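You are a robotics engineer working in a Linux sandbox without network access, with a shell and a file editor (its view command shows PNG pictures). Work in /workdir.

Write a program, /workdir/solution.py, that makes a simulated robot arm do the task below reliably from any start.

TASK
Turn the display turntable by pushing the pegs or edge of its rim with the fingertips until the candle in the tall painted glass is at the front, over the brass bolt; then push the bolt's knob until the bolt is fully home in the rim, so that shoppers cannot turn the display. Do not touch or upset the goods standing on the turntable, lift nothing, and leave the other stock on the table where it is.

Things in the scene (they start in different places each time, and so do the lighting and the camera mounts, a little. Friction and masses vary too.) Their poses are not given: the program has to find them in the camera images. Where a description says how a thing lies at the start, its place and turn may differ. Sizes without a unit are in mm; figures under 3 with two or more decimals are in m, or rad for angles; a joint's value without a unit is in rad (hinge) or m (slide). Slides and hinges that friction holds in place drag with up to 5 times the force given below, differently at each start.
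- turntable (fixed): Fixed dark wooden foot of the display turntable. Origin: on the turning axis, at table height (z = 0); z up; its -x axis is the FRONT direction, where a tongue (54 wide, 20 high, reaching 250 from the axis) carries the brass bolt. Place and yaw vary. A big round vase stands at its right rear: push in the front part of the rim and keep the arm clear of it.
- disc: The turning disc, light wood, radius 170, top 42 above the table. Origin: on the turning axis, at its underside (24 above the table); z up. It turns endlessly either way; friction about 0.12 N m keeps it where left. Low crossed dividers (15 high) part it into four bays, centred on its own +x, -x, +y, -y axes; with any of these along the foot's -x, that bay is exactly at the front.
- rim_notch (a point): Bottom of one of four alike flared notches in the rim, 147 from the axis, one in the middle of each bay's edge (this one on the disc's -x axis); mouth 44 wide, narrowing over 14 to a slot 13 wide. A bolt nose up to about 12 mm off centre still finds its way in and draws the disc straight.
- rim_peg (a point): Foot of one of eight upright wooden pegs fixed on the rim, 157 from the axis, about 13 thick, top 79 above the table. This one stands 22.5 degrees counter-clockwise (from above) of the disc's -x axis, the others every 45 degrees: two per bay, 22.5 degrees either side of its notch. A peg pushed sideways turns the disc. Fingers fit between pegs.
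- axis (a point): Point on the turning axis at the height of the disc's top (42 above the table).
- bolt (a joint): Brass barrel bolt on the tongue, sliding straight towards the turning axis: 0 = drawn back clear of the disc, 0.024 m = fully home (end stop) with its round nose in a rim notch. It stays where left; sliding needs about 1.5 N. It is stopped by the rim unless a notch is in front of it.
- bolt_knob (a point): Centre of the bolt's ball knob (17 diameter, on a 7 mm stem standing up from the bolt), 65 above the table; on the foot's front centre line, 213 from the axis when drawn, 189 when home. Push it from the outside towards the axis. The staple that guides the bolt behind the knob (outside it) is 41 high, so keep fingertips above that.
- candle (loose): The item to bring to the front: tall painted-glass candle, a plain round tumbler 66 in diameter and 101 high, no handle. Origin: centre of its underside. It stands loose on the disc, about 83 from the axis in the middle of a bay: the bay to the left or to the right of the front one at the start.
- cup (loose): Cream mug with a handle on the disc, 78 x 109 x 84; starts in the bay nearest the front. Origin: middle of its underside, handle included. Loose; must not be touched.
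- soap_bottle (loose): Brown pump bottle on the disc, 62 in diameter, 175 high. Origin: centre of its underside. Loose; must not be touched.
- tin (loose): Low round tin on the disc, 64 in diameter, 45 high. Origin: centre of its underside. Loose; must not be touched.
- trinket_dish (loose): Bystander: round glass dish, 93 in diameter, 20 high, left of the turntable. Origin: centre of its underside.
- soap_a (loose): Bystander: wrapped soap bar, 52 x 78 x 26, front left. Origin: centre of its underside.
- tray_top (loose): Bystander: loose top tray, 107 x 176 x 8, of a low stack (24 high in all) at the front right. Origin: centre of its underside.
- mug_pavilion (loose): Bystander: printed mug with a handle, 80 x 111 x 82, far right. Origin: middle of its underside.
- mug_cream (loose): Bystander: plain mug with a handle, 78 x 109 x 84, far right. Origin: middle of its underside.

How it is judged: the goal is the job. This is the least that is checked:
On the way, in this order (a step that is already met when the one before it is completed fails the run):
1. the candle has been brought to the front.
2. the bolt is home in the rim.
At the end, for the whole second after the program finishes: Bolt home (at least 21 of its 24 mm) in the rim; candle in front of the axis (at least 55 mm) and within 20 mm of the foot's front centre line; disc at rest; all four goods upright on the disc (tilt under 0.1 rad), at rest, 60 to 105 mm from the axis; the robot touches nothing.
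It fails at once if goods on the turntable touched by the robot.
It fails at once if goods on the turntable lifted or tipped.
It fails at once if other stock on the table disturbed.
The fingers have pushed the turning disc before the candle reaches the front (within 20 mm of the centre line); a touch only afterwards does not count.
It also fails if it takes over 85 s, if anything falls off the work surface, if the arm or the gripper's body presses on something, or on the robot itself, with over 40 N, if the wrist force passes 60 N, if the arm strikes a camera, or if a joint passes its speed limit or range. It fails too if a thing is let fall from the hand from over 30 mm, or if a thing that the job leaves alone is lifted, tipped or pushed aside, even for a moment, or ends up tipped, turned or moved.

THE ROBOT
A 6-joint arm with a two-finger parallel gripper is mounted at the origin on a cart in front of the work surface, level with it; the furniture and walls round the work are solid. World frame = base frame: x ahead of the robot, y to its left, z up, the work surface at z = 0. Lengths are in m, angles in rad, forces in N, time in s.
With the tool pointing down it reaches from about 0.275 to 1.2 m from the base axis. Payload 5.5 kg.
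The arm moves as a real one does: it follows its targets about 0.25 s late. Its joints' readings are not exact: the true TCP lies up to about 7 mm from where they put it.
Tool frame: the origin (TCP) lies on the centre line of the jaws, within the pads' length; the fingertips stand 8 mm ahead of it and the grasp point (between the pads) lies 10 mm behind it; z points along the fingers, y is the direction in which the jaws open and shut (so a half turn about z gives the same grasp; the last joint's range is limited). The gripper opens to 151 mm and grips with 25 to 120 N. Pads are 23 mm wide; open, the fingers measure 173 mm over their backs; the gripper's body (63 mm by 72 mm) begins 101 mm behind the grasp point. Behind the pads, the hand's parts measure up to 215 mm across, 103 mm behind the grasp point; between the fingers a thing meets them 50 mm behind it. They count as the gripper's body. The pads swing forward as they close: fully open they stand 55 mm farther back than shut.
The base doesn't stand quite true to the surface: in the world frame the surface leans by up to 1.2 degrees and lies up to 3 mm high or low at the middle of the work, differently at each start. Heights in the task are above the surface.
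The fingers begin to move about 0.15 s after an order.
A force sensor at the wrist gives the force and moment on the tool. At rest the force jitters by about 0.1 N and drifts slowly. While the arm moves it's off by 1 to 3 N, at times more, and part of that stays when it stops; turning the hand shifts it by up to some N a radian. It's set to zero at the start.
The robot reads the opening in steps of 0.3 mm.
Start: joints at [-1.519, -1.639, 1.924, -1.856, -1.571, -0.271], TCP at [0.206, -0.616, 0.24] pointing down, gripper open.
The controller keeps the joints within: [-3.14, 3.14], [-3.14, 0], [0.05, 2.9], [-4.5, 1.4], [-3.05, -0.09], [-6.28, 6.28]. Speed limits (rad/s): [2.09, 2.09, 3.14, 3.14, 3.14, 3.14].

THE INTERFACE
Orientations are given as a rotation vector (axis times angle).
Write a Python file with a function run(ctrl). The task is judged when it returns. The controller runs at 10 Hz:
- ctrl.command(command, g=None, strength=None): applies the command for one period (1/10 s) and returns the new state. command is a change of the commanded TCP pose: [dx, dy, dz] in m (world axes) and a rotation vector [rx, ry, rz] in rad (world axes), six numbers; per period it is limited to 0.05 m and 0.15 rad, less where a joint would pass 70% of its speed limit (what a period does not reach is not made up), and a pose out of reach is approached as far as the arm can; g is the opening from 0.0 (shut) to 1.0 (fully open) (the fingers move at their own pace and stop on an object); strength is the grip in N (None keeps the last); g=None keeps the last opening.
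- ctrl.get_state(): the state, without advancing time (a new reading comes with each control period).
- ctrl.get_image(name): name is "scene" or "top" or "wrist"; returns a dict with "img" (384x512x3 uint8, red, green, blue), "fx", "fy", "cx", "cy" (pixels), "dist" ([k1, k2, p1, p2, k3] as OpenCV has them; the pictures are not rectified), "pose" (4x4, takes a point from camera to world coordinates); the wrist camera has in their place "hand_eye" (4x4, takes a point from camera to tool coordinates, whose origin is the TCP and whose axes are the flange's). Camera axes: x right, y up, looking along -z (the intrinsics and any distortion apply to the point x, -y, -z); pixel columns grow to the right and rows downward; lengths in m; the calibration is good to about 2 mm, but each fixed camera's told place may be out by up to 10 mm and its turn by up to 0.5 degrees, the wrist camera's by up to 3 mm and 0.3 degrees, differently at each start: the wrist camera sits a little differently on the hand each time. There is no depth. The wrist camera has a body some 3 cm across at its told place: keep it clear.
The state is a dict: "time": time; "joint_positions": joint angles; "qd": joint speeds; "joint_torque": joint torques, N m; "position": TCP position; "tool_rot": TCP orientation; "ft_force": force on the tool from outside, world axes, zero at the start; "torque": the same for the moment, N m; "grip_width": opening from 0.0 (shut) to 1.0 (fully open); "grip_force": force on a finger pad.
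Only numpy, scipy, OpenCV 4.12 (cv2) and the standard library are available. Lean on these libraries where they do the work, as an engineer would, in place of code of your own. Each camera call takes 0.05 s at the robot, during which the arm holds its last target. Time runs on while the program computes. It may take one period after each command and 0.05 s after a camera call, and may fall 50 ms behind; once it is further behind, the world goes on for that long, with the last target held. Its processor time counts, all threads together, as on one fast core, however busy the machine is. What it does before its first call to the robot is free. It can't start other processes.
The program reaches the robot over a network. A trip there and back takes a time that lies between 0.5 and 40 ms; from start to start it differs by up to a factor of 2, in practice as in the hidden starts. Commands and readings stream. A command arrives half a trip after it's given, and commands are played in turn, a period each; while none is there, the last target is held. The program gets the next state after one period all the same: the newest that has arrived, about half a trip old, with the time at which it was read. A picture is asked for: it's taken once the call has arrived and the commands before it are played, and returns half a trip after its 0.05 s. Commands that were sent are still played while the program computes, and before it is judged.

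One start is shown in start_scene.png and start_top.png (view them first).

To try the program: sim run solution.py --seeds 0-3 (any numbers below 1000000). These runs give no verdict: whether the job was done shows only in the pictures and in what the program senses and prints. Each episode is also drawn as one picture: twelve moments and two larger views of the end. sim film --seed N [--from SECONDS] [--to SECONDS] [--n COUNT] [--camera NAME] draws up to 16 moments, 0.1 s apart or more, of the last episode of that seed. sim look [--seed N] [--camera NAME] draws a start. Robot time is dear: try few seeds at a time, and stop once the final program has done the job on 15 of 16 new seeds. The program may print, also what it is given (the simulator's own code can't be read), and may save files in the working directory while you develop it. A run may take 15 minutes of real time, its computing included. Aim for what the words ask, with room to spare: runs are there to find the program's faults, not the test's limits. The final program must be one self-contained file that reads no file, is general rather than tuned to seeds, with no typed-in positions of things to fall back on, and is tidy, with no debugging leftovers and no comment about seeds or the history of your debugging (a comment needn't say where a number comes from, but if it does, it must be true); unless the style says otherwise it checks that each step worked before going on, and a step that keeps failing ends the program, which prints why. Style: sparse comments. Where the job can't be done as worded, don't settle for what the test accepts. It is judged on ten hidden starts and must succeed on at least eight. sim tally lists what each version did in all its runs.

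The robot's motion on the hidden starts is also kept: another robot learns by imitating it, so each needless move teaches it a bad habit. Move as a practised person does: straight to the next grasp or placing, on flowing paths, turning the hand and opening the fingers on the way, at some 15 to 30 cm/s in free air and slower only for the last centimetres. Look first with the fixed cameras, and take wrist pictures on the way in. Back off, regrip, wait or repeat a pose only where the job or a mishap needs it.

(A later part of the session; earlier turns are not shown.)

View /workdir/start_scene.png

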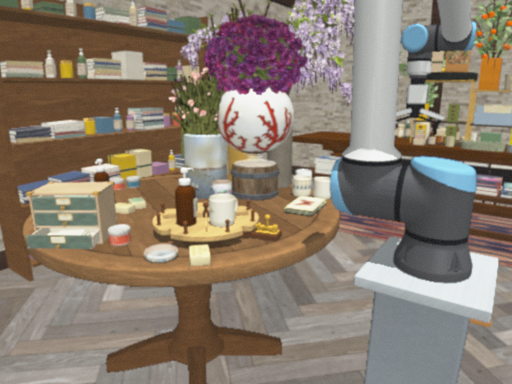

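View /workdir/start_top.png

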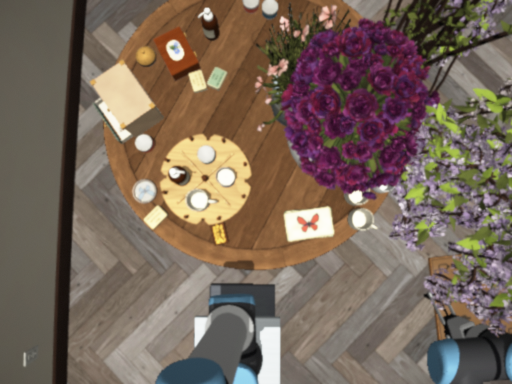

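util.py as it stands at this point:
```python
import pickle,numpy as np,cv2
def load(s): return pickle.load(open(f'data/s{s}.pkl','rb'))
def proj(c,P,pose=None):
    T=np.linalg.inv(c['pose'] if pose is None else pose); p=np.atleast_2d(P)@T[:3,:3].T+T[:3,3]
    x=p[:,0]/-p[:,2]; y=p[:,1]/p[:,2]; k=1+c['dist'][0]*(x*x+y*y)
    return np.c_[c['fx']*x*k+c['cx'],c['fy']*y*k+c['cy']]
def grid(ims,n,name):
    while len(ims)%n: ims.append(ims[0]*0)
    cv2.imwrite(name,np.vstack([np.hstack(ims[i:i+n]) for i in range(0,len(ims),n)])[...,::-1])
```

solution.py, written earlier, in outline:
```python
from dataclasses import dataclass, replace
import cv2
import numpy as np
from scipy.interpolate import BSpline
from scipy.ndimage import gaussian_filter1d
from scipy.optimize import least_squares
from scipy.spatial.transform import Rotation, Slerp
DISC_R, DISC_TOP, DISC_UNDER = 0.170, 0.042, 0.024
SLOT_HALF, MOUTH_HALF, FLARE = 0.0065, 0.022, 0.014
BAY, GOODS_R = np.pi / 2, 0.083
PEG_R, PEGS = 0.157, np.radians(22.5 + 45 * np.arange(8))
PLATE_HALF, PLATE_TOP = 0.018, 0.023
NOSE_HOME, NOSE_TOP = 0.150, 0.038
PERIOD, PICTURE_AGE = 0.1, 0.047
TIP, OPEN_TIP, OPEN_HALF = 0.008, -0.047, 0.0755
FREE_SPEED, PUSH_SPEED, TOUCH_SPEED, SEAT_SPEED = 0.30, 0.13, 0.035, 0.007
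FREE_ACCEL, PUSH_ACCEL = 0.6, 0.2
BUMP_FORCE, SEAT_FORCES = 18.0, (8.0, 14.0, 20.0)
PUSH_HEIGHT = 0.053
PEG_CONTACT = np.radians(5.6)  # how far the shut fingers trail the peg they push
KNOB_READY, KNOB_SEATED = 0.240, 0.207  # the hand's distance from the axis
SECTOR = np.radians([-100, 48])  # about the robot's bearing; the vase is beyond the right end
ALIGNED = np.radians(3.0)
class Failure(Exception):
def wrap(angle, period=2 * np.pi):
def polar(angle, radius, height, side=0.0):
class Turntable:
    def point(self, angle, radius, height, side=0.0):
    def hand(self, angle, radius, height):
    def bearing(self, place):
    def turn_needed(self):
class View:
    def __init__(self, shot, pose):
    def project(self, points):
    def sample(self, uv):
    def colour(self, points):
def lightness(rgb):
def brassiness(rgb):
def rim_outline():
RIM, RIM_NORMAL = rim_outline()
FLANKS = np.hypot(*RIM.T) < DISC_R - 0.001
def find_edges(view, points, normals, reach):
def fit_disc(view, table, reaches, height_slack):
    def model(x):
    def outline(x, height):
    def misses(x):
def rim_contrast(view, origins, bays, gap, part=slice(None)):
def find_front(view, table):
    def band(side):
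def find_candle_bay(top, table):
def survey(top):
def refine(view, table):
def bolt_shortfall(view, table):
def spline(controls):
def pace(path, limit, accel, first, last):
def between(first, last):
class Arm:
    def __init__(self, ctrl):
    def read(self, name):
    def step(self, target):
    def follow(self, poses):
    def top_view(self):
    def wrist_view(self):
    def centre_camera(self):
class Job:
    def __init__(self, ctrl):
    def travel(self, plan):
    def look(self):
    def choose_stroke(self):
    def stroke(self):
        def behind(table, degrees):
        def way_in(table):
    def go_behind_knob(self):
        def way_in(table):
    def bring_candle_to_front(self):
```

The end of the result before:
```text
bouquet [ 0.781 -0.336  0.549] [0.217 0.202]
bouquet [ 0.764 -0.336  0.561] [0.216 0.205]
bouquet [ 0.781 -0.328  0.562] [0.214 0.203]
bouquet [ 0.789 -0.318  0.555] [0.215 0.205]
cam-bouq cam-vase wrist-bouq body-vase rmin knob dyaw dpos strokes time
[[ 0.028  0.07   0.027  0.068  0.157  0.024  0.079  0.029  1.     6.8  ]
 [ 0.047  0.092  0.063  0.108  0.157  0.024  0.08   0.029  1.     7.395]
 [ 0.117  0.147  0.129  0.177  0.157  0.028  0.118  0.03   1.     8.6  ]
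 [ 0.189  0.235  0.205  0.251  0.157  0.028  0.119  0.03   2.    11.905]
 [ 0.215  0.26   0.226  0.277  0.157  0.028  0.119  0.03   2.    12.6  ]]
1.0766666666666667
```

```bash
cd /workdir; cat solution.py logtail.py > logged.py
(cat logged.py; echo 'SECTOR=np.radians([-85,40])') > f1.py
(cat logged.py; cat <<'E'
_s=Job.stroke;_p=Job.press_knob;_n=[0,0]
def st(s):
    global PEG_CONTACT
    PEG_CONTACT=np.radians(5.6 if _n[0] else 0); _n[0]+=1; return _s(s)
def pk(s,f):
    global KNOB_SEATED
    KNOB_SEATED=.207 if _n[1] else .224; _n[1]+=1; return _p(s,f)
Job.stroke=st;Job.press_knob=pk
E
) > f2.py; sim run f1.py --seeds 10; sim run f2.py --seeds 11
```

```text
seed 10: ran (16.82 s)
  peaks (forces smoothed over 0.04 s; joint_speed as a share of its limit): {'wrist_N': 23.29, 'joint_speed': 0.49}
  printed:
    stroke [-116.4  247.5  -45. ]
    look t=3.0 r=199 z=186 [681.   74.6   7.1] d [ 0.  -1.8  7.1] front,dfront,need [ -11.9    1.1 -115.5]
    stroke [-45.  337.5   0. ]
    look t=8.0 r=175 z=143 [680.8  72.8   6.9] d [-0.2 -1.8 -0.2] front,dfront,need [-12.1  -0.2 -46.4]
    look t=11.8 r=197 z=121 [680.6  74.    7.1] d [-0.3  1.2  0.2] front,dfront,need [-11.9   0.2  -0.3]
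    look t=15.5 r=235 z=118 [680.3  73.2   6.8] d [-0.3 -0.8 -0.3] front,dfront,need [-12.1  -0.2  -0.5]
    shortfall -0.5
    Done: the candle is at the front and the bolt is home.
    tag 0.50430
seed 10 drawn, picture: /workdir/pics/film_20_10.png
1 run
seed 11: ran (20.27 s)
  peaks (forces smoothed over 0.04 s; joint_speed as a share of its limit): {'wrist_N': 32.28, 'joint_speed': 0.34}
  printed:
    stroke [-63.3 337.5   0. ]
    look t=2.8 r=225 z=187 [667.3  73.8   1.8] d [13.1 -1.7  1.8] front,dfront,need [-15.9   1.1 -62.1]
    look t=6.7 r=193 z=116 [664.7  78.    1.5] d [-2.6  4.2 -0.3] front,dfront,need [-15.9  -0.    4.1]
    stroke [ 4.1 22.5  0. ]
    look t=8.3 r=211 z=134 [668.4  75.5   1.7] d [ 3.7 -2.5  0.2] front,dfront,need [-16.2  -0.3   4.1]
    look t=10.8 r=194 z=115 [664.9  75.3   2.6] d [-3.5 -0.2  0.8] front,dfront,need [-16.6  -0.4  -0.3]
    look t=14.9 r=237 z=114 [665.7  76.6   1.4] d [ 0.7  1.3 -1.2] front,dfront,need [-16.3   0.3  -0.2]
    shortfall 9.3
    look t=15.3 r=244 z=120 [665.5  76.7  -0.3] d [-0.1  0.1 -1.7] front,dfront,need [-16.2   0.1  -0.1]
    look t=19.0 r=235 z=112 [665.6  76.6   1.4] d [ 0.  -0.1  1.7] front,dfront,need [-16.3  -0.1  -0.2]
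    shortfall -0.5
    Done: the candle is at the front and the bolt is home.
    tag 0.45928
seed 11 drawn, picture: /workdir/pics/film_21_11.png
1 run
```

```bash
cd /workdir; sim run logged.py --seeds 4-7 | grep -v -E "printed|drawn"; cat > st.py <<'E'
import glob; from util import *; import solution as S; from solution import *
np.set_printoptions(precision=1,suppress=True,linewidth=200)
rng=np.random.default_rng(0)
for f in sorted(glob.glob('data/r_*')):
    log,views,shots=pickle.load(open(f,'rb'))
    for k,(im,ax,eye,t,r) in enumerate(views):
        v=View(im,np.eye(4)); v.axes=ax; v.eye=eye; r=refine(v,Turntable(**t)); _,ag=fit_disc(v,r,(3,),.006); E=[];none=0
        for i in range(25):
            m=.025 if k==0 else .008
            q=refine(v,Turntable(r.origin+rng.uniform(-1,1,3)*[m,m,m/2],r.bay+rng.uniform(-.035,.035),r.front+rng.uniform(-.05,.05)))
            if q is None: none+=1; continue
            E.append(np.r_[(q.origin-r.origin)*1e3,np.degrees([q.bay-r.bay,q.front-r.front])])
        print(f[7:14],k,ag.sum(),ag[FLANKS].sum(),'none',none,np.abs(E).max(0))
    F=np.array([np.linalg.norm(s['ft_force']) for c,s in log]); print('   max F before bolt',F[:-35].max().round(1),'max dt',np.diff([s['time'] for c,s in log]).max().round(3))
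E
python3 st.py
```

```text
seed 4: ran (14.16 s)
  peaks (forces smoothed over 0.04 s; joint_speed as a share of its limit): {'wrist_N': 23.01, 'joint_speed': 0.49}
    stroke [114.1  67.5   0. ]
    look t=3.8 r=191 z=228 [692.1  77.2   4.8] d [11.4 -0.7  4.8] front,dfront,need [-14.4   0.6 114.3]
    look t=9.5 r=223 z=125 [689.7  74.8   5.3] d [-2.5 -2.4  0.5] front,dfront,need [-15.   -0.6   0.7]
    look t=12.8 r=236 z=117 [690.5  75.8   6.6] d [0.8 0.9 1.3] front,dfront,need [-14.3   0.7   0.8]
    shortfall 0.3
    Done: the candle is at the front and the bolt is home.
    tag 0.51260
seed 5: ran (10.95 s)
  peaks (forces smoothed over 0.04 s; joint_speed as a share of its limit): {'wrist_N': 28.11, 'joint_speed': 0.33}
    stroke [-56.2 337.5   0. ]
    look t=2.7 r=230 z=190 [715.9  48.8   4.8] d [ 4.7 -0.5  4.8] front,dfront,need [ -7.4   0.6 -55.8]
    look t=6.5 r=197 z=119 [715.5  49.8   6.1] d [-0.4  1.1  1.3] front,dfront,need [-7.3  0.1 -0. ]
    look t=9.6 r=235 z=117 [715.   49.4   4.9] d [-0.5 -0.4 -1.2] front,dfront,need [-7.5 -0.2 -0.1]
    shortfall -0.3
    Done: the candle is at the front and the bolt is home.
    tag 0.47214
seed 6: ran (12.26 s)
  peaks (forces smoothed over 0.04 s; joint_speed as a share of its limit): {'wrist_N': 25.35, 'joint_speed': 0.48}
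    stroke [-77.2 292.5   0. ]
    look t=2.8 r=233 z=194 [679.3  77.4  10.5] d [ 0.3  5.4 10.5] front,dfront,need [ -4.1  -0.1 -77.2]
    look t=7.6 r=225 z=132 [679.3  76.5  10.3] d [ 0.  -0.9 -0.3] front,dfront,need [-4.2 -0.1 -0.8]
    look t=10.9 r=235 z=121 [679.1  75.5  10.6] d [-0.2 -0.9  0.4] front,dfront,need [-4.3 -0.1 -0.7]
    shortfall -0.3
    Done: the candle is at the front and the bolt is home.
    tag 0.49835
seed 7: ran (12.96 s)
  peaks (forces smoothed over 0.04 s; joint_speed as a share of its limit): {'wrist_N': 21.64, 'joint_speed': 0.35}
    stroke [66.4 22.5  0. ]
    look t=3.8 r=184 z=227 [689.8  63.5  12. ] d [-0.9  2.9 12. ] front,dfront,need [-9.4 -0.4 66.1]
    look t=8.0 r=195 z=126 [685.9  61.4   8.4] d [-4.  -2.1 -3.6] front,dfront,need [-9.5 -0.1  1.2]
    look t=11.7 r=237 z=120 [687.3  61.6   9.5] d [1.5 0.2 1.1] front,dfront,need [-9.2  0.3  0.5]
    shortfall 0.0
    Done: the candle is at the front and the bolt is home.
    tag 0.47991
4 run
0.45928 0 52 18 none 0 [0.  0.  0.  0.  0.1]
0.45928 1 59 18 none 0 [0.  0.  0.  0.  0.1]
0.45928 2 53 12 none 0 [0.  0.  0.  0.  0.1]
0.45928 3 57 16 none 0 [0.  0.  0.  0.  0.1]
0.45928 4 50 12 none 0 [0.  0.  0.  0.  0.1]
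0.45928 5 50 12 none 0 [0. 0. 0. 0. 0.]
0.45928 6 50 12 none 0 [0.  0.  0.  0.  0.1]
   max F before bolt 9.7 max dt 0.175
0.46873 0 64 20 none 0 [0.1 0.  0.1 0.  2.7]
0.46873 1 52 13 none 0 [0.  0.  0.  0.  0.1]
0.46873 2 48 11 none 0 [0.1 0.1 0.3 0.1 0.1]
   max F before bolt 3.6 max dt 0.167
0.47214 0 54 17 none 0 [0.  0.  0.  0.  0.1]
0.47214 1 56 18 none 0 [0.  0.  0.  0.  0.1]
0.47214 2 50 12 none 0 [0.  0.  0.  0.  0.1]
   max F before bolt 3.1 max dt 0.175
0.47757 0 62 24 none 0 [0.  0.  0.  0.  0.1]
0.47757 1 57 18 none 0 [0.  0.  0.1 0.  0.1]
0.47757 2 50 12 none 0 [0.  0.  0.  0.  0.1]
   max F before bolt 2.8 max dt 0.183
0.47991 0 71 29 none 0 [0.  0.  0.  0.  0.1]
0.47991 1 55 16 none 0 [0.  0.  0.  0.  0.1]
0.47991 2 50 12 none 0 [0.  0.  0.  0.  0.1]
   max F before bolt 3.4 max dt 0.183
0.49835 0 53 14 none 0 [0.  0.  0.  0.  0.1]
0.49835 1 54 18 none 0 [0.  0.  0.  0.  0.1]
0.49835 2 50 12 none 0 [0.  0.  0.  0.  0.1]
   max F before bolt 5.0 max dt 0.183
0.50430 0 58 18 none 0 [0.  0.  0.  0.  0.1]
0.50430 1 60 24 none 0 [0.  0.  0.  0.  0.1]
0.50430 2 55 18 none 0 [0.  0.  0.  0.  0.1]
0.50430 3 50 12 none 0 [0.  0.  0.  0.  0.1]
   max F before bolt 3.4 max dt 0.183
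0.51260 0 68 22 none 0 [0.  0.  0.  0.  0.1]
0.51260 1 54 18 none 0 [0.  0.  0.  0.  0.1]
0.51260 2 49 12 none 0 [0.  0.  0.  0.  0.1]
   max F before bolt 3.1 max dt 0.183
0.51649 0 51 16 none 0 [0.  0.  0.  0.  0.1]
0.51649 1 54 18 none 0 [0.  0.  0.  0.  0.1]
0.51649 2 51 12 none 0 [0.  0.  0.  0.  0.1]
   max F before bolt 4.4 max dt 0.175
```

```bash
cd /workdir; awk 'length>110' solution.py; sim run solution.py --seeds 100-115 | tee final.txt | grep -v -E "printed|drawn" | sed 's/peaks.*: {/{/' | paste - - -
python3 - <<'E'
import re; from util import *
fs=re.findall(r'picture: (\S+)',open('final.txt').read()); ims=[]
for f in fs:
    I=cv2.imread(f)[...,::-1]
    ims.append(np.hstack([I[675:935,130:470],cv2.resize(I[780:975,775:970],(260,260)),cv2.resize(I[520:610,985:1105],(346,260))]))
grid(ims[:8],2,'t.png'); grid(ims[8:],2,'s.png')
E
```

View /workdir/t.png

View /workdir/s.png

```text
        tool[:3, :3] = Slerp([0, 1], Rotation.from_rotvec([before["tool_rot"], after["tool_rot"]]))(w).as_matrix()
seed 100: ran (13.47 s)	  {'wrist_N': 25.0, 'joint_speed': 0.37}	    Done: the candle is at the front and the bolt is home.
seed 101: ran (12.48 s)	  {'wrist_N': 22.52, 'joint_speed': 0.48}	    Done: the candle is at the front and the bolt is home.
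seed 102: ran (13.05 s)	  {'wrist_N': 28.12, 'joint_speed': 0.36}	    Done: the candle is at the front and the bolt is home.
seed 103: ran (12.81 s)	  {'wrist_N': 20.35, 'joint_speed': 0.37}	    Done: the candle is at the front and the bolt is home.
seed 104: ran (13.59 s)	  {'wrist_N': 19.59, 'joint_speed': 0.35}	    Done: the candle is at the front and the bolt is home.
seed 105: ran (12.56 s)	  {'wrist_N': 25.39, 'joint_speed': 0.49}	    Done: the candle is at the front and the bolt is home.
seed 106: ran (11.82 s)	  {'wrist_N': 29.33, 'joint_speed': 0.49}	    Done: the candle is at the front and the bolt is home.
seed 107: ran (13.51 s)	  {'wrist_N': 23.1, 'joint_speed': 0.56}	    Done: the candle is at the front and the bolt is home.
seed 108: ran (16.57 s)	  {'wrist_N': 23.79, 'joint_speed': 0.49}	    Done: the candle is at the front and the bolt is home.
seed 109: ran (12.3 s)	  {'wrist_N': 24.98, 'joint_speed': 0.46}	    Done: the candle is at the front and the bolt is home.
seed 110: ran (12.92 s)	  {'wrist_N': 27.99, 'joint_speed': 0.37}	    Done: the candle is at the front and the bolt is home.
seed 111: ran (16.72 s)	  {'wrist_N': 24.01, 'joint_speed': 0.5}	    Done: the candle is at the front and the bolt is home.
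seed 112: ran (11.76 s)	  {'wrist_N': 18.04, 'joint_speed': 0.34}	    Done: the candle is at the front and the bolt is home.
seed 113: ran (16.48 s)	  {'wrist_N': 24.68, 'joint_speed': 0.48}	    Done: the candle is at the front and the bolt is home.
seed 114: ran (12.91 s)	  {'wrist_N': 18.93, 'joint_speed': 0.55}	    Done: the candle is at the front and the bolt is home.
seed 115: ran (11.99 s)	  {'wrist_N': 14.64, 'joint_speed': 0.52}	    Done: the candle is at the front and the bolt is home.
16 run
```

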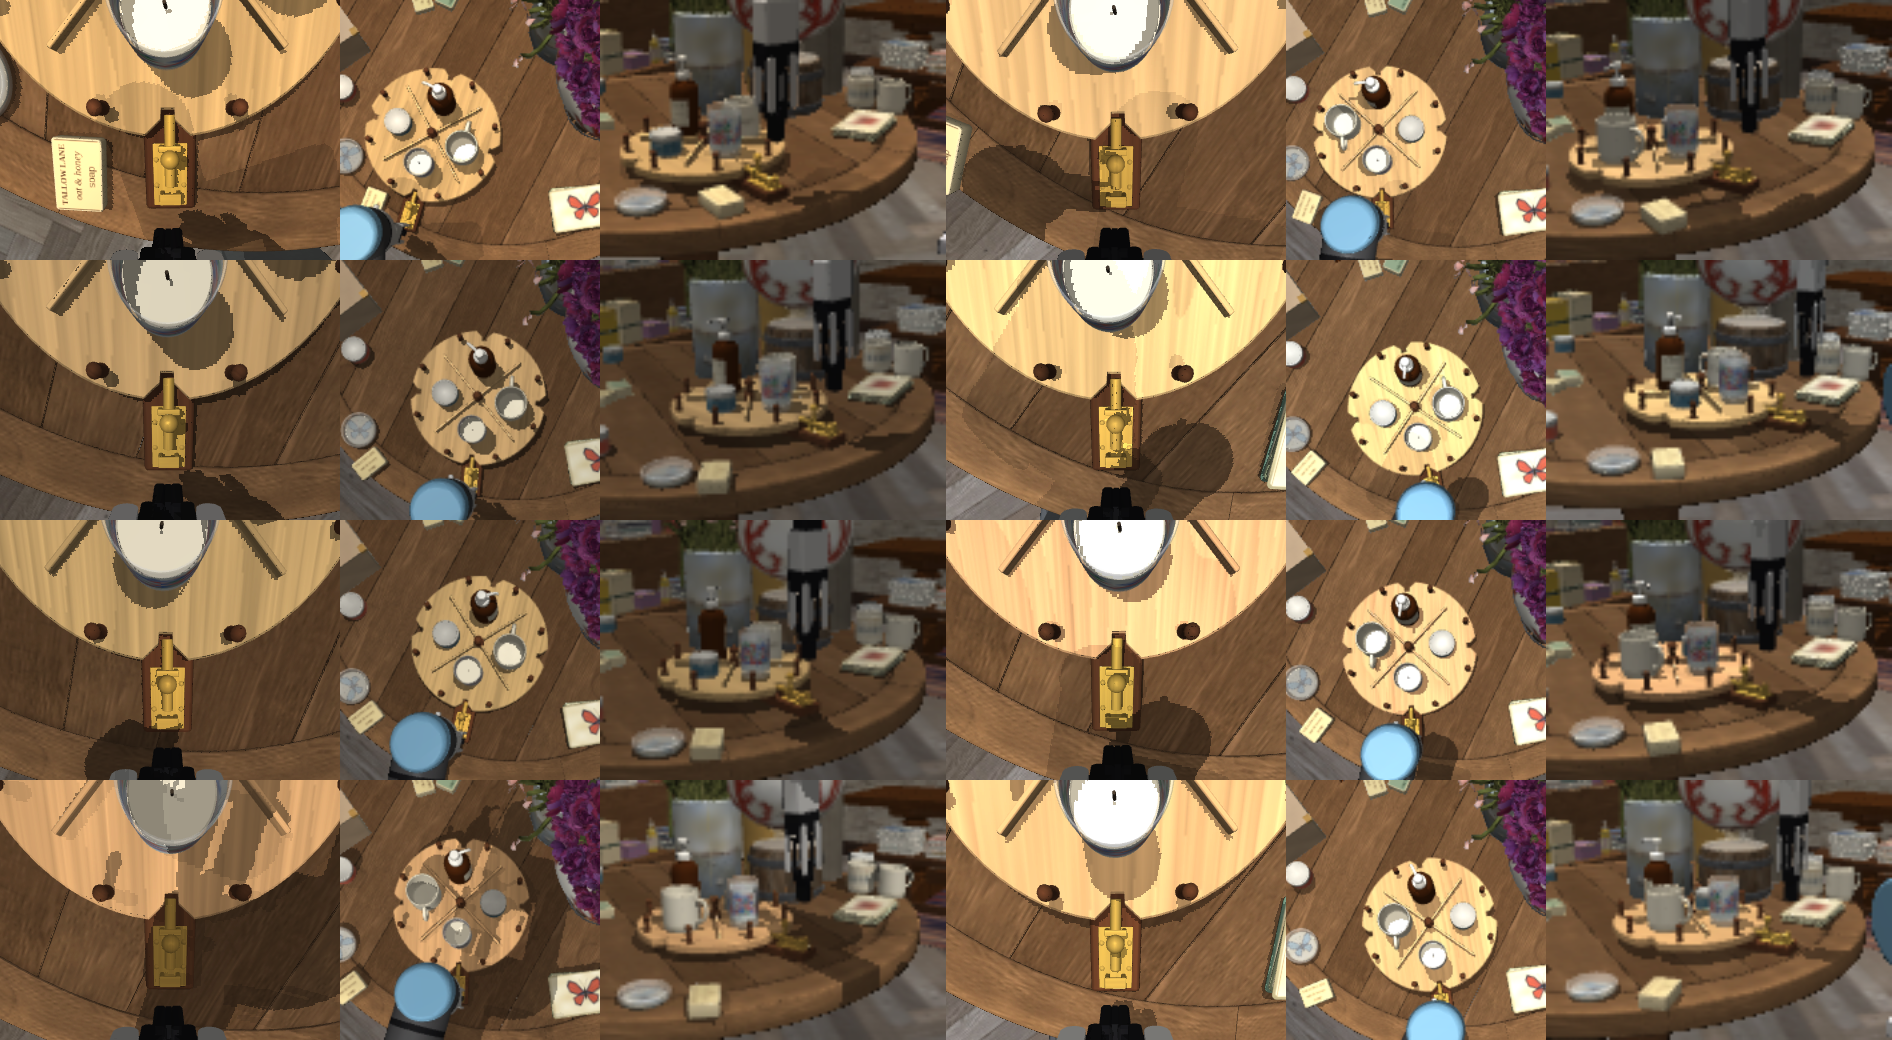

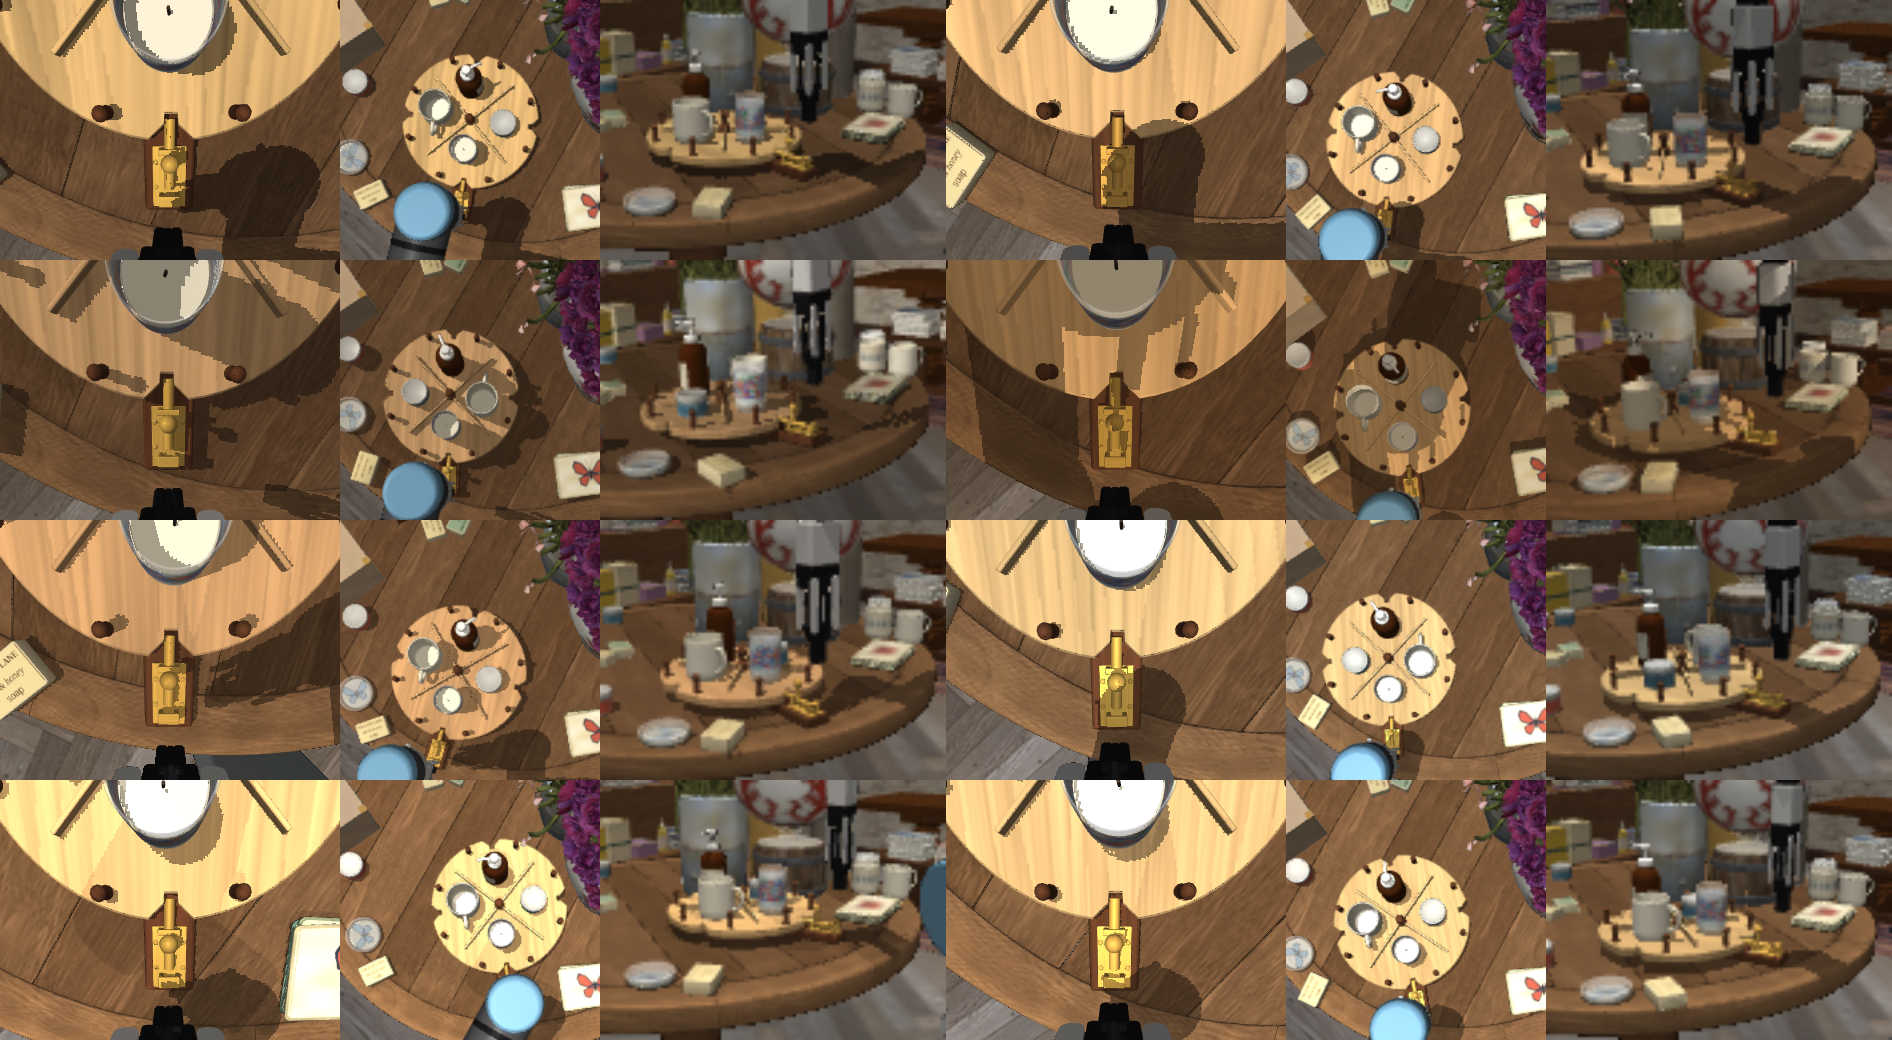

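```bash
cd /workdir; for s in 108 111 113; do sim film --seed $s --from 3.5 --to 13 --n 12 --camera wrist; done | tee f.txt; python3 - <<'E'
import re; from util import *
ims=[cv2.imread(f)[...,::-1] for f in re.findall(r'(/\S+png)',open('f.txt').read())]
grid([cv2.resize(i,(1100,int(1100*i.shape[0]/i.shape[1]))) for i in ims],1,'t.png')
E
sim tally | tail -12
```

View /workdir/t.png

```text
picture: /workdir/pics/part_0_108.png
picture: /workdir/pics/part_1_111.png
picture: /workdir/pics/part_2_113.png
version 1, grab.py: 2 runs, on seeds 0-1; peak wrist force 0 N, highest fall 0 mm, largest shift of a thing to be left alone 0 mm
version 2, grab.py: 10 runs, on seeds 2-11; peak wrist force 0 N, highest fall 0 mm, largest shift of a thing to be left alone 1 mm
version 3, probe.py: 2 runs, on seeds 0-1; peak wrist force 33 N, highest fall 0 mm, largest shift of a thing to be left alone 0 mm
version 4, logged.py: 3 runs, on seeds 1-3; peak wrist force 34 N, highest fall 0 mm, largest shift of a thing to be left alone 1 mm
version 5, probe2.py: 2 runs, on seeds 2-3; peak wrist force 27 N, highest fall 0 mm, largest shift of a thing to be left alone 1 mm
version 6, f1.py: 1 runs, on seeds 10; peak wrist force 23 N, highest fall 0 mm, largest shift of a thing to be left alone 0 mm
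version 7, f2.py: 1 runs, on seeds 11; peak wrist force 32 N, highest fall 0 mm, largest shift of a thing to be left alone 0 mm
version 8, logged.py: 4 runs, on seeds 4-7; peak wrist force 28 N, highest fall 0 mm, largest shift of a thing to be left alone 0 mm
version 9, solution.py as it stands: 16 runs, on seeds 100-115; peak wrist force 29 N, highest fall 0 mm, largest shift of a thing to be left alone 0 mm
```

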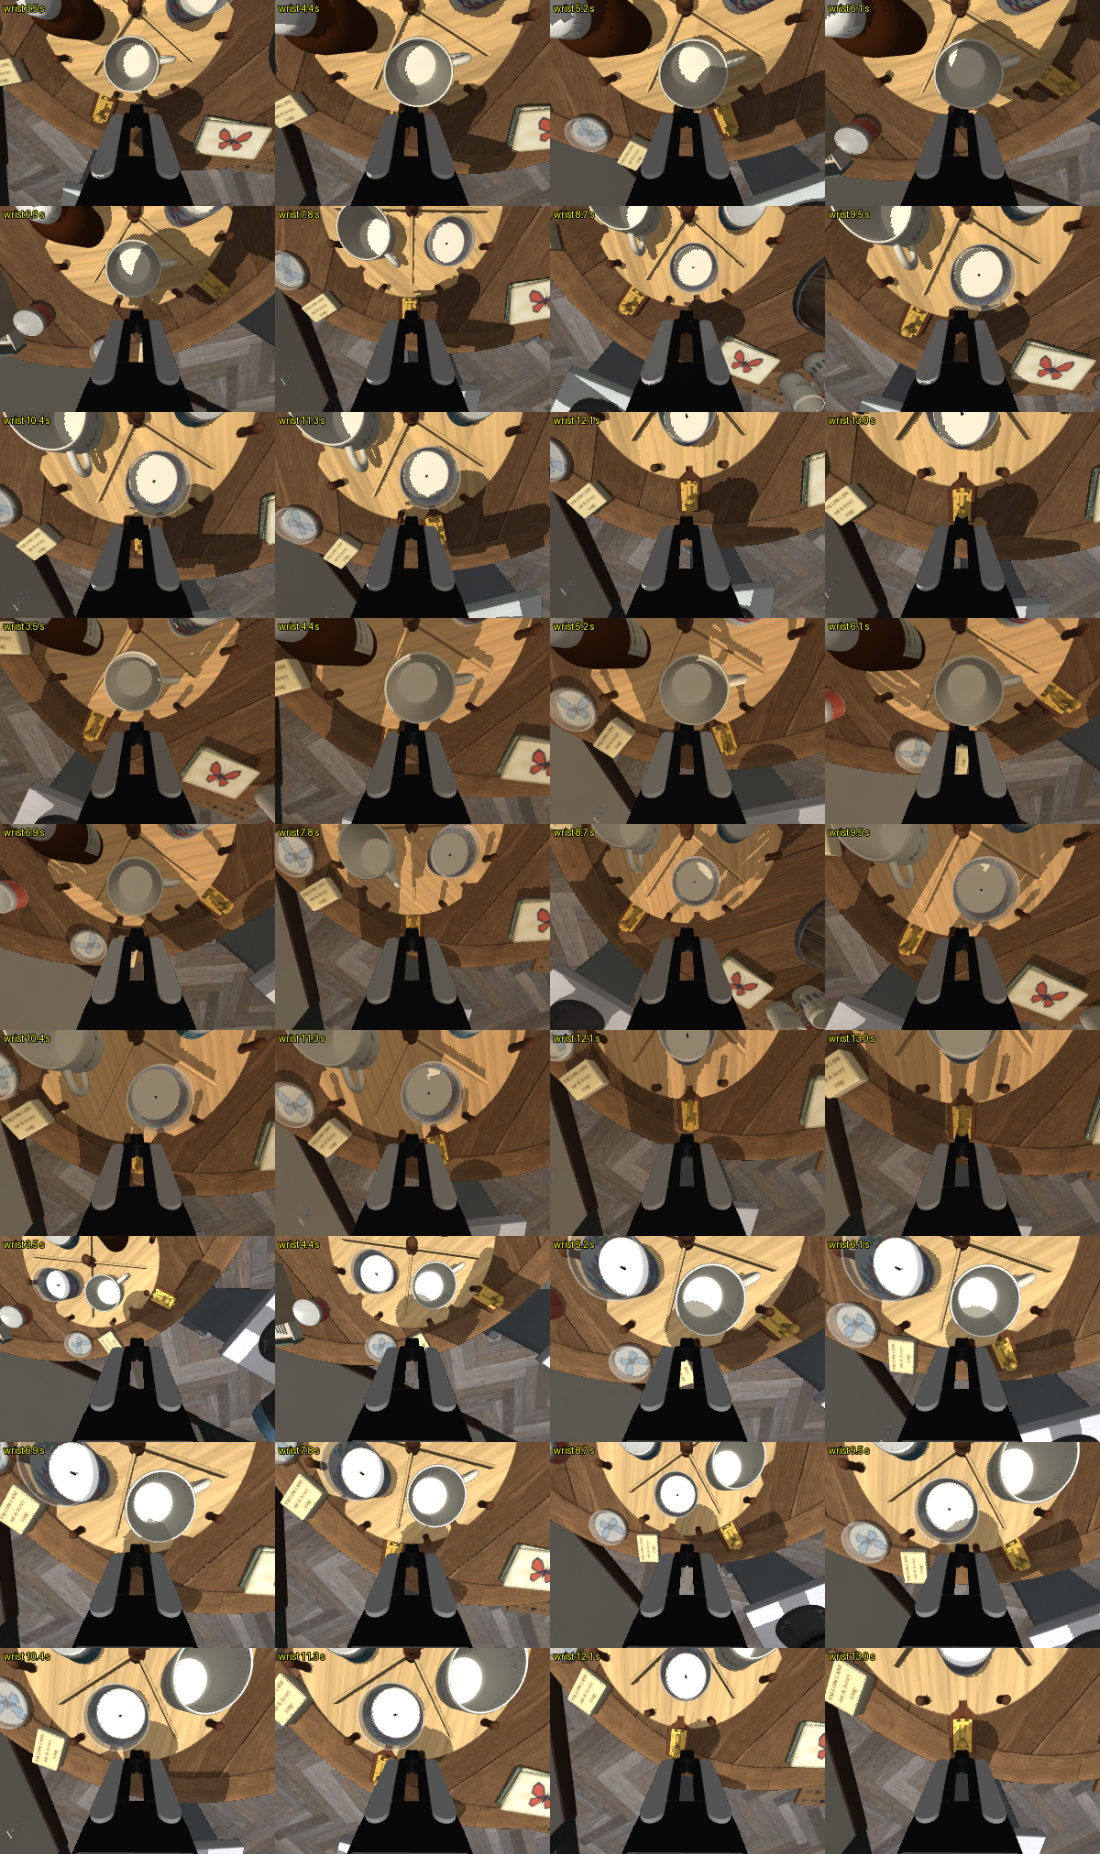

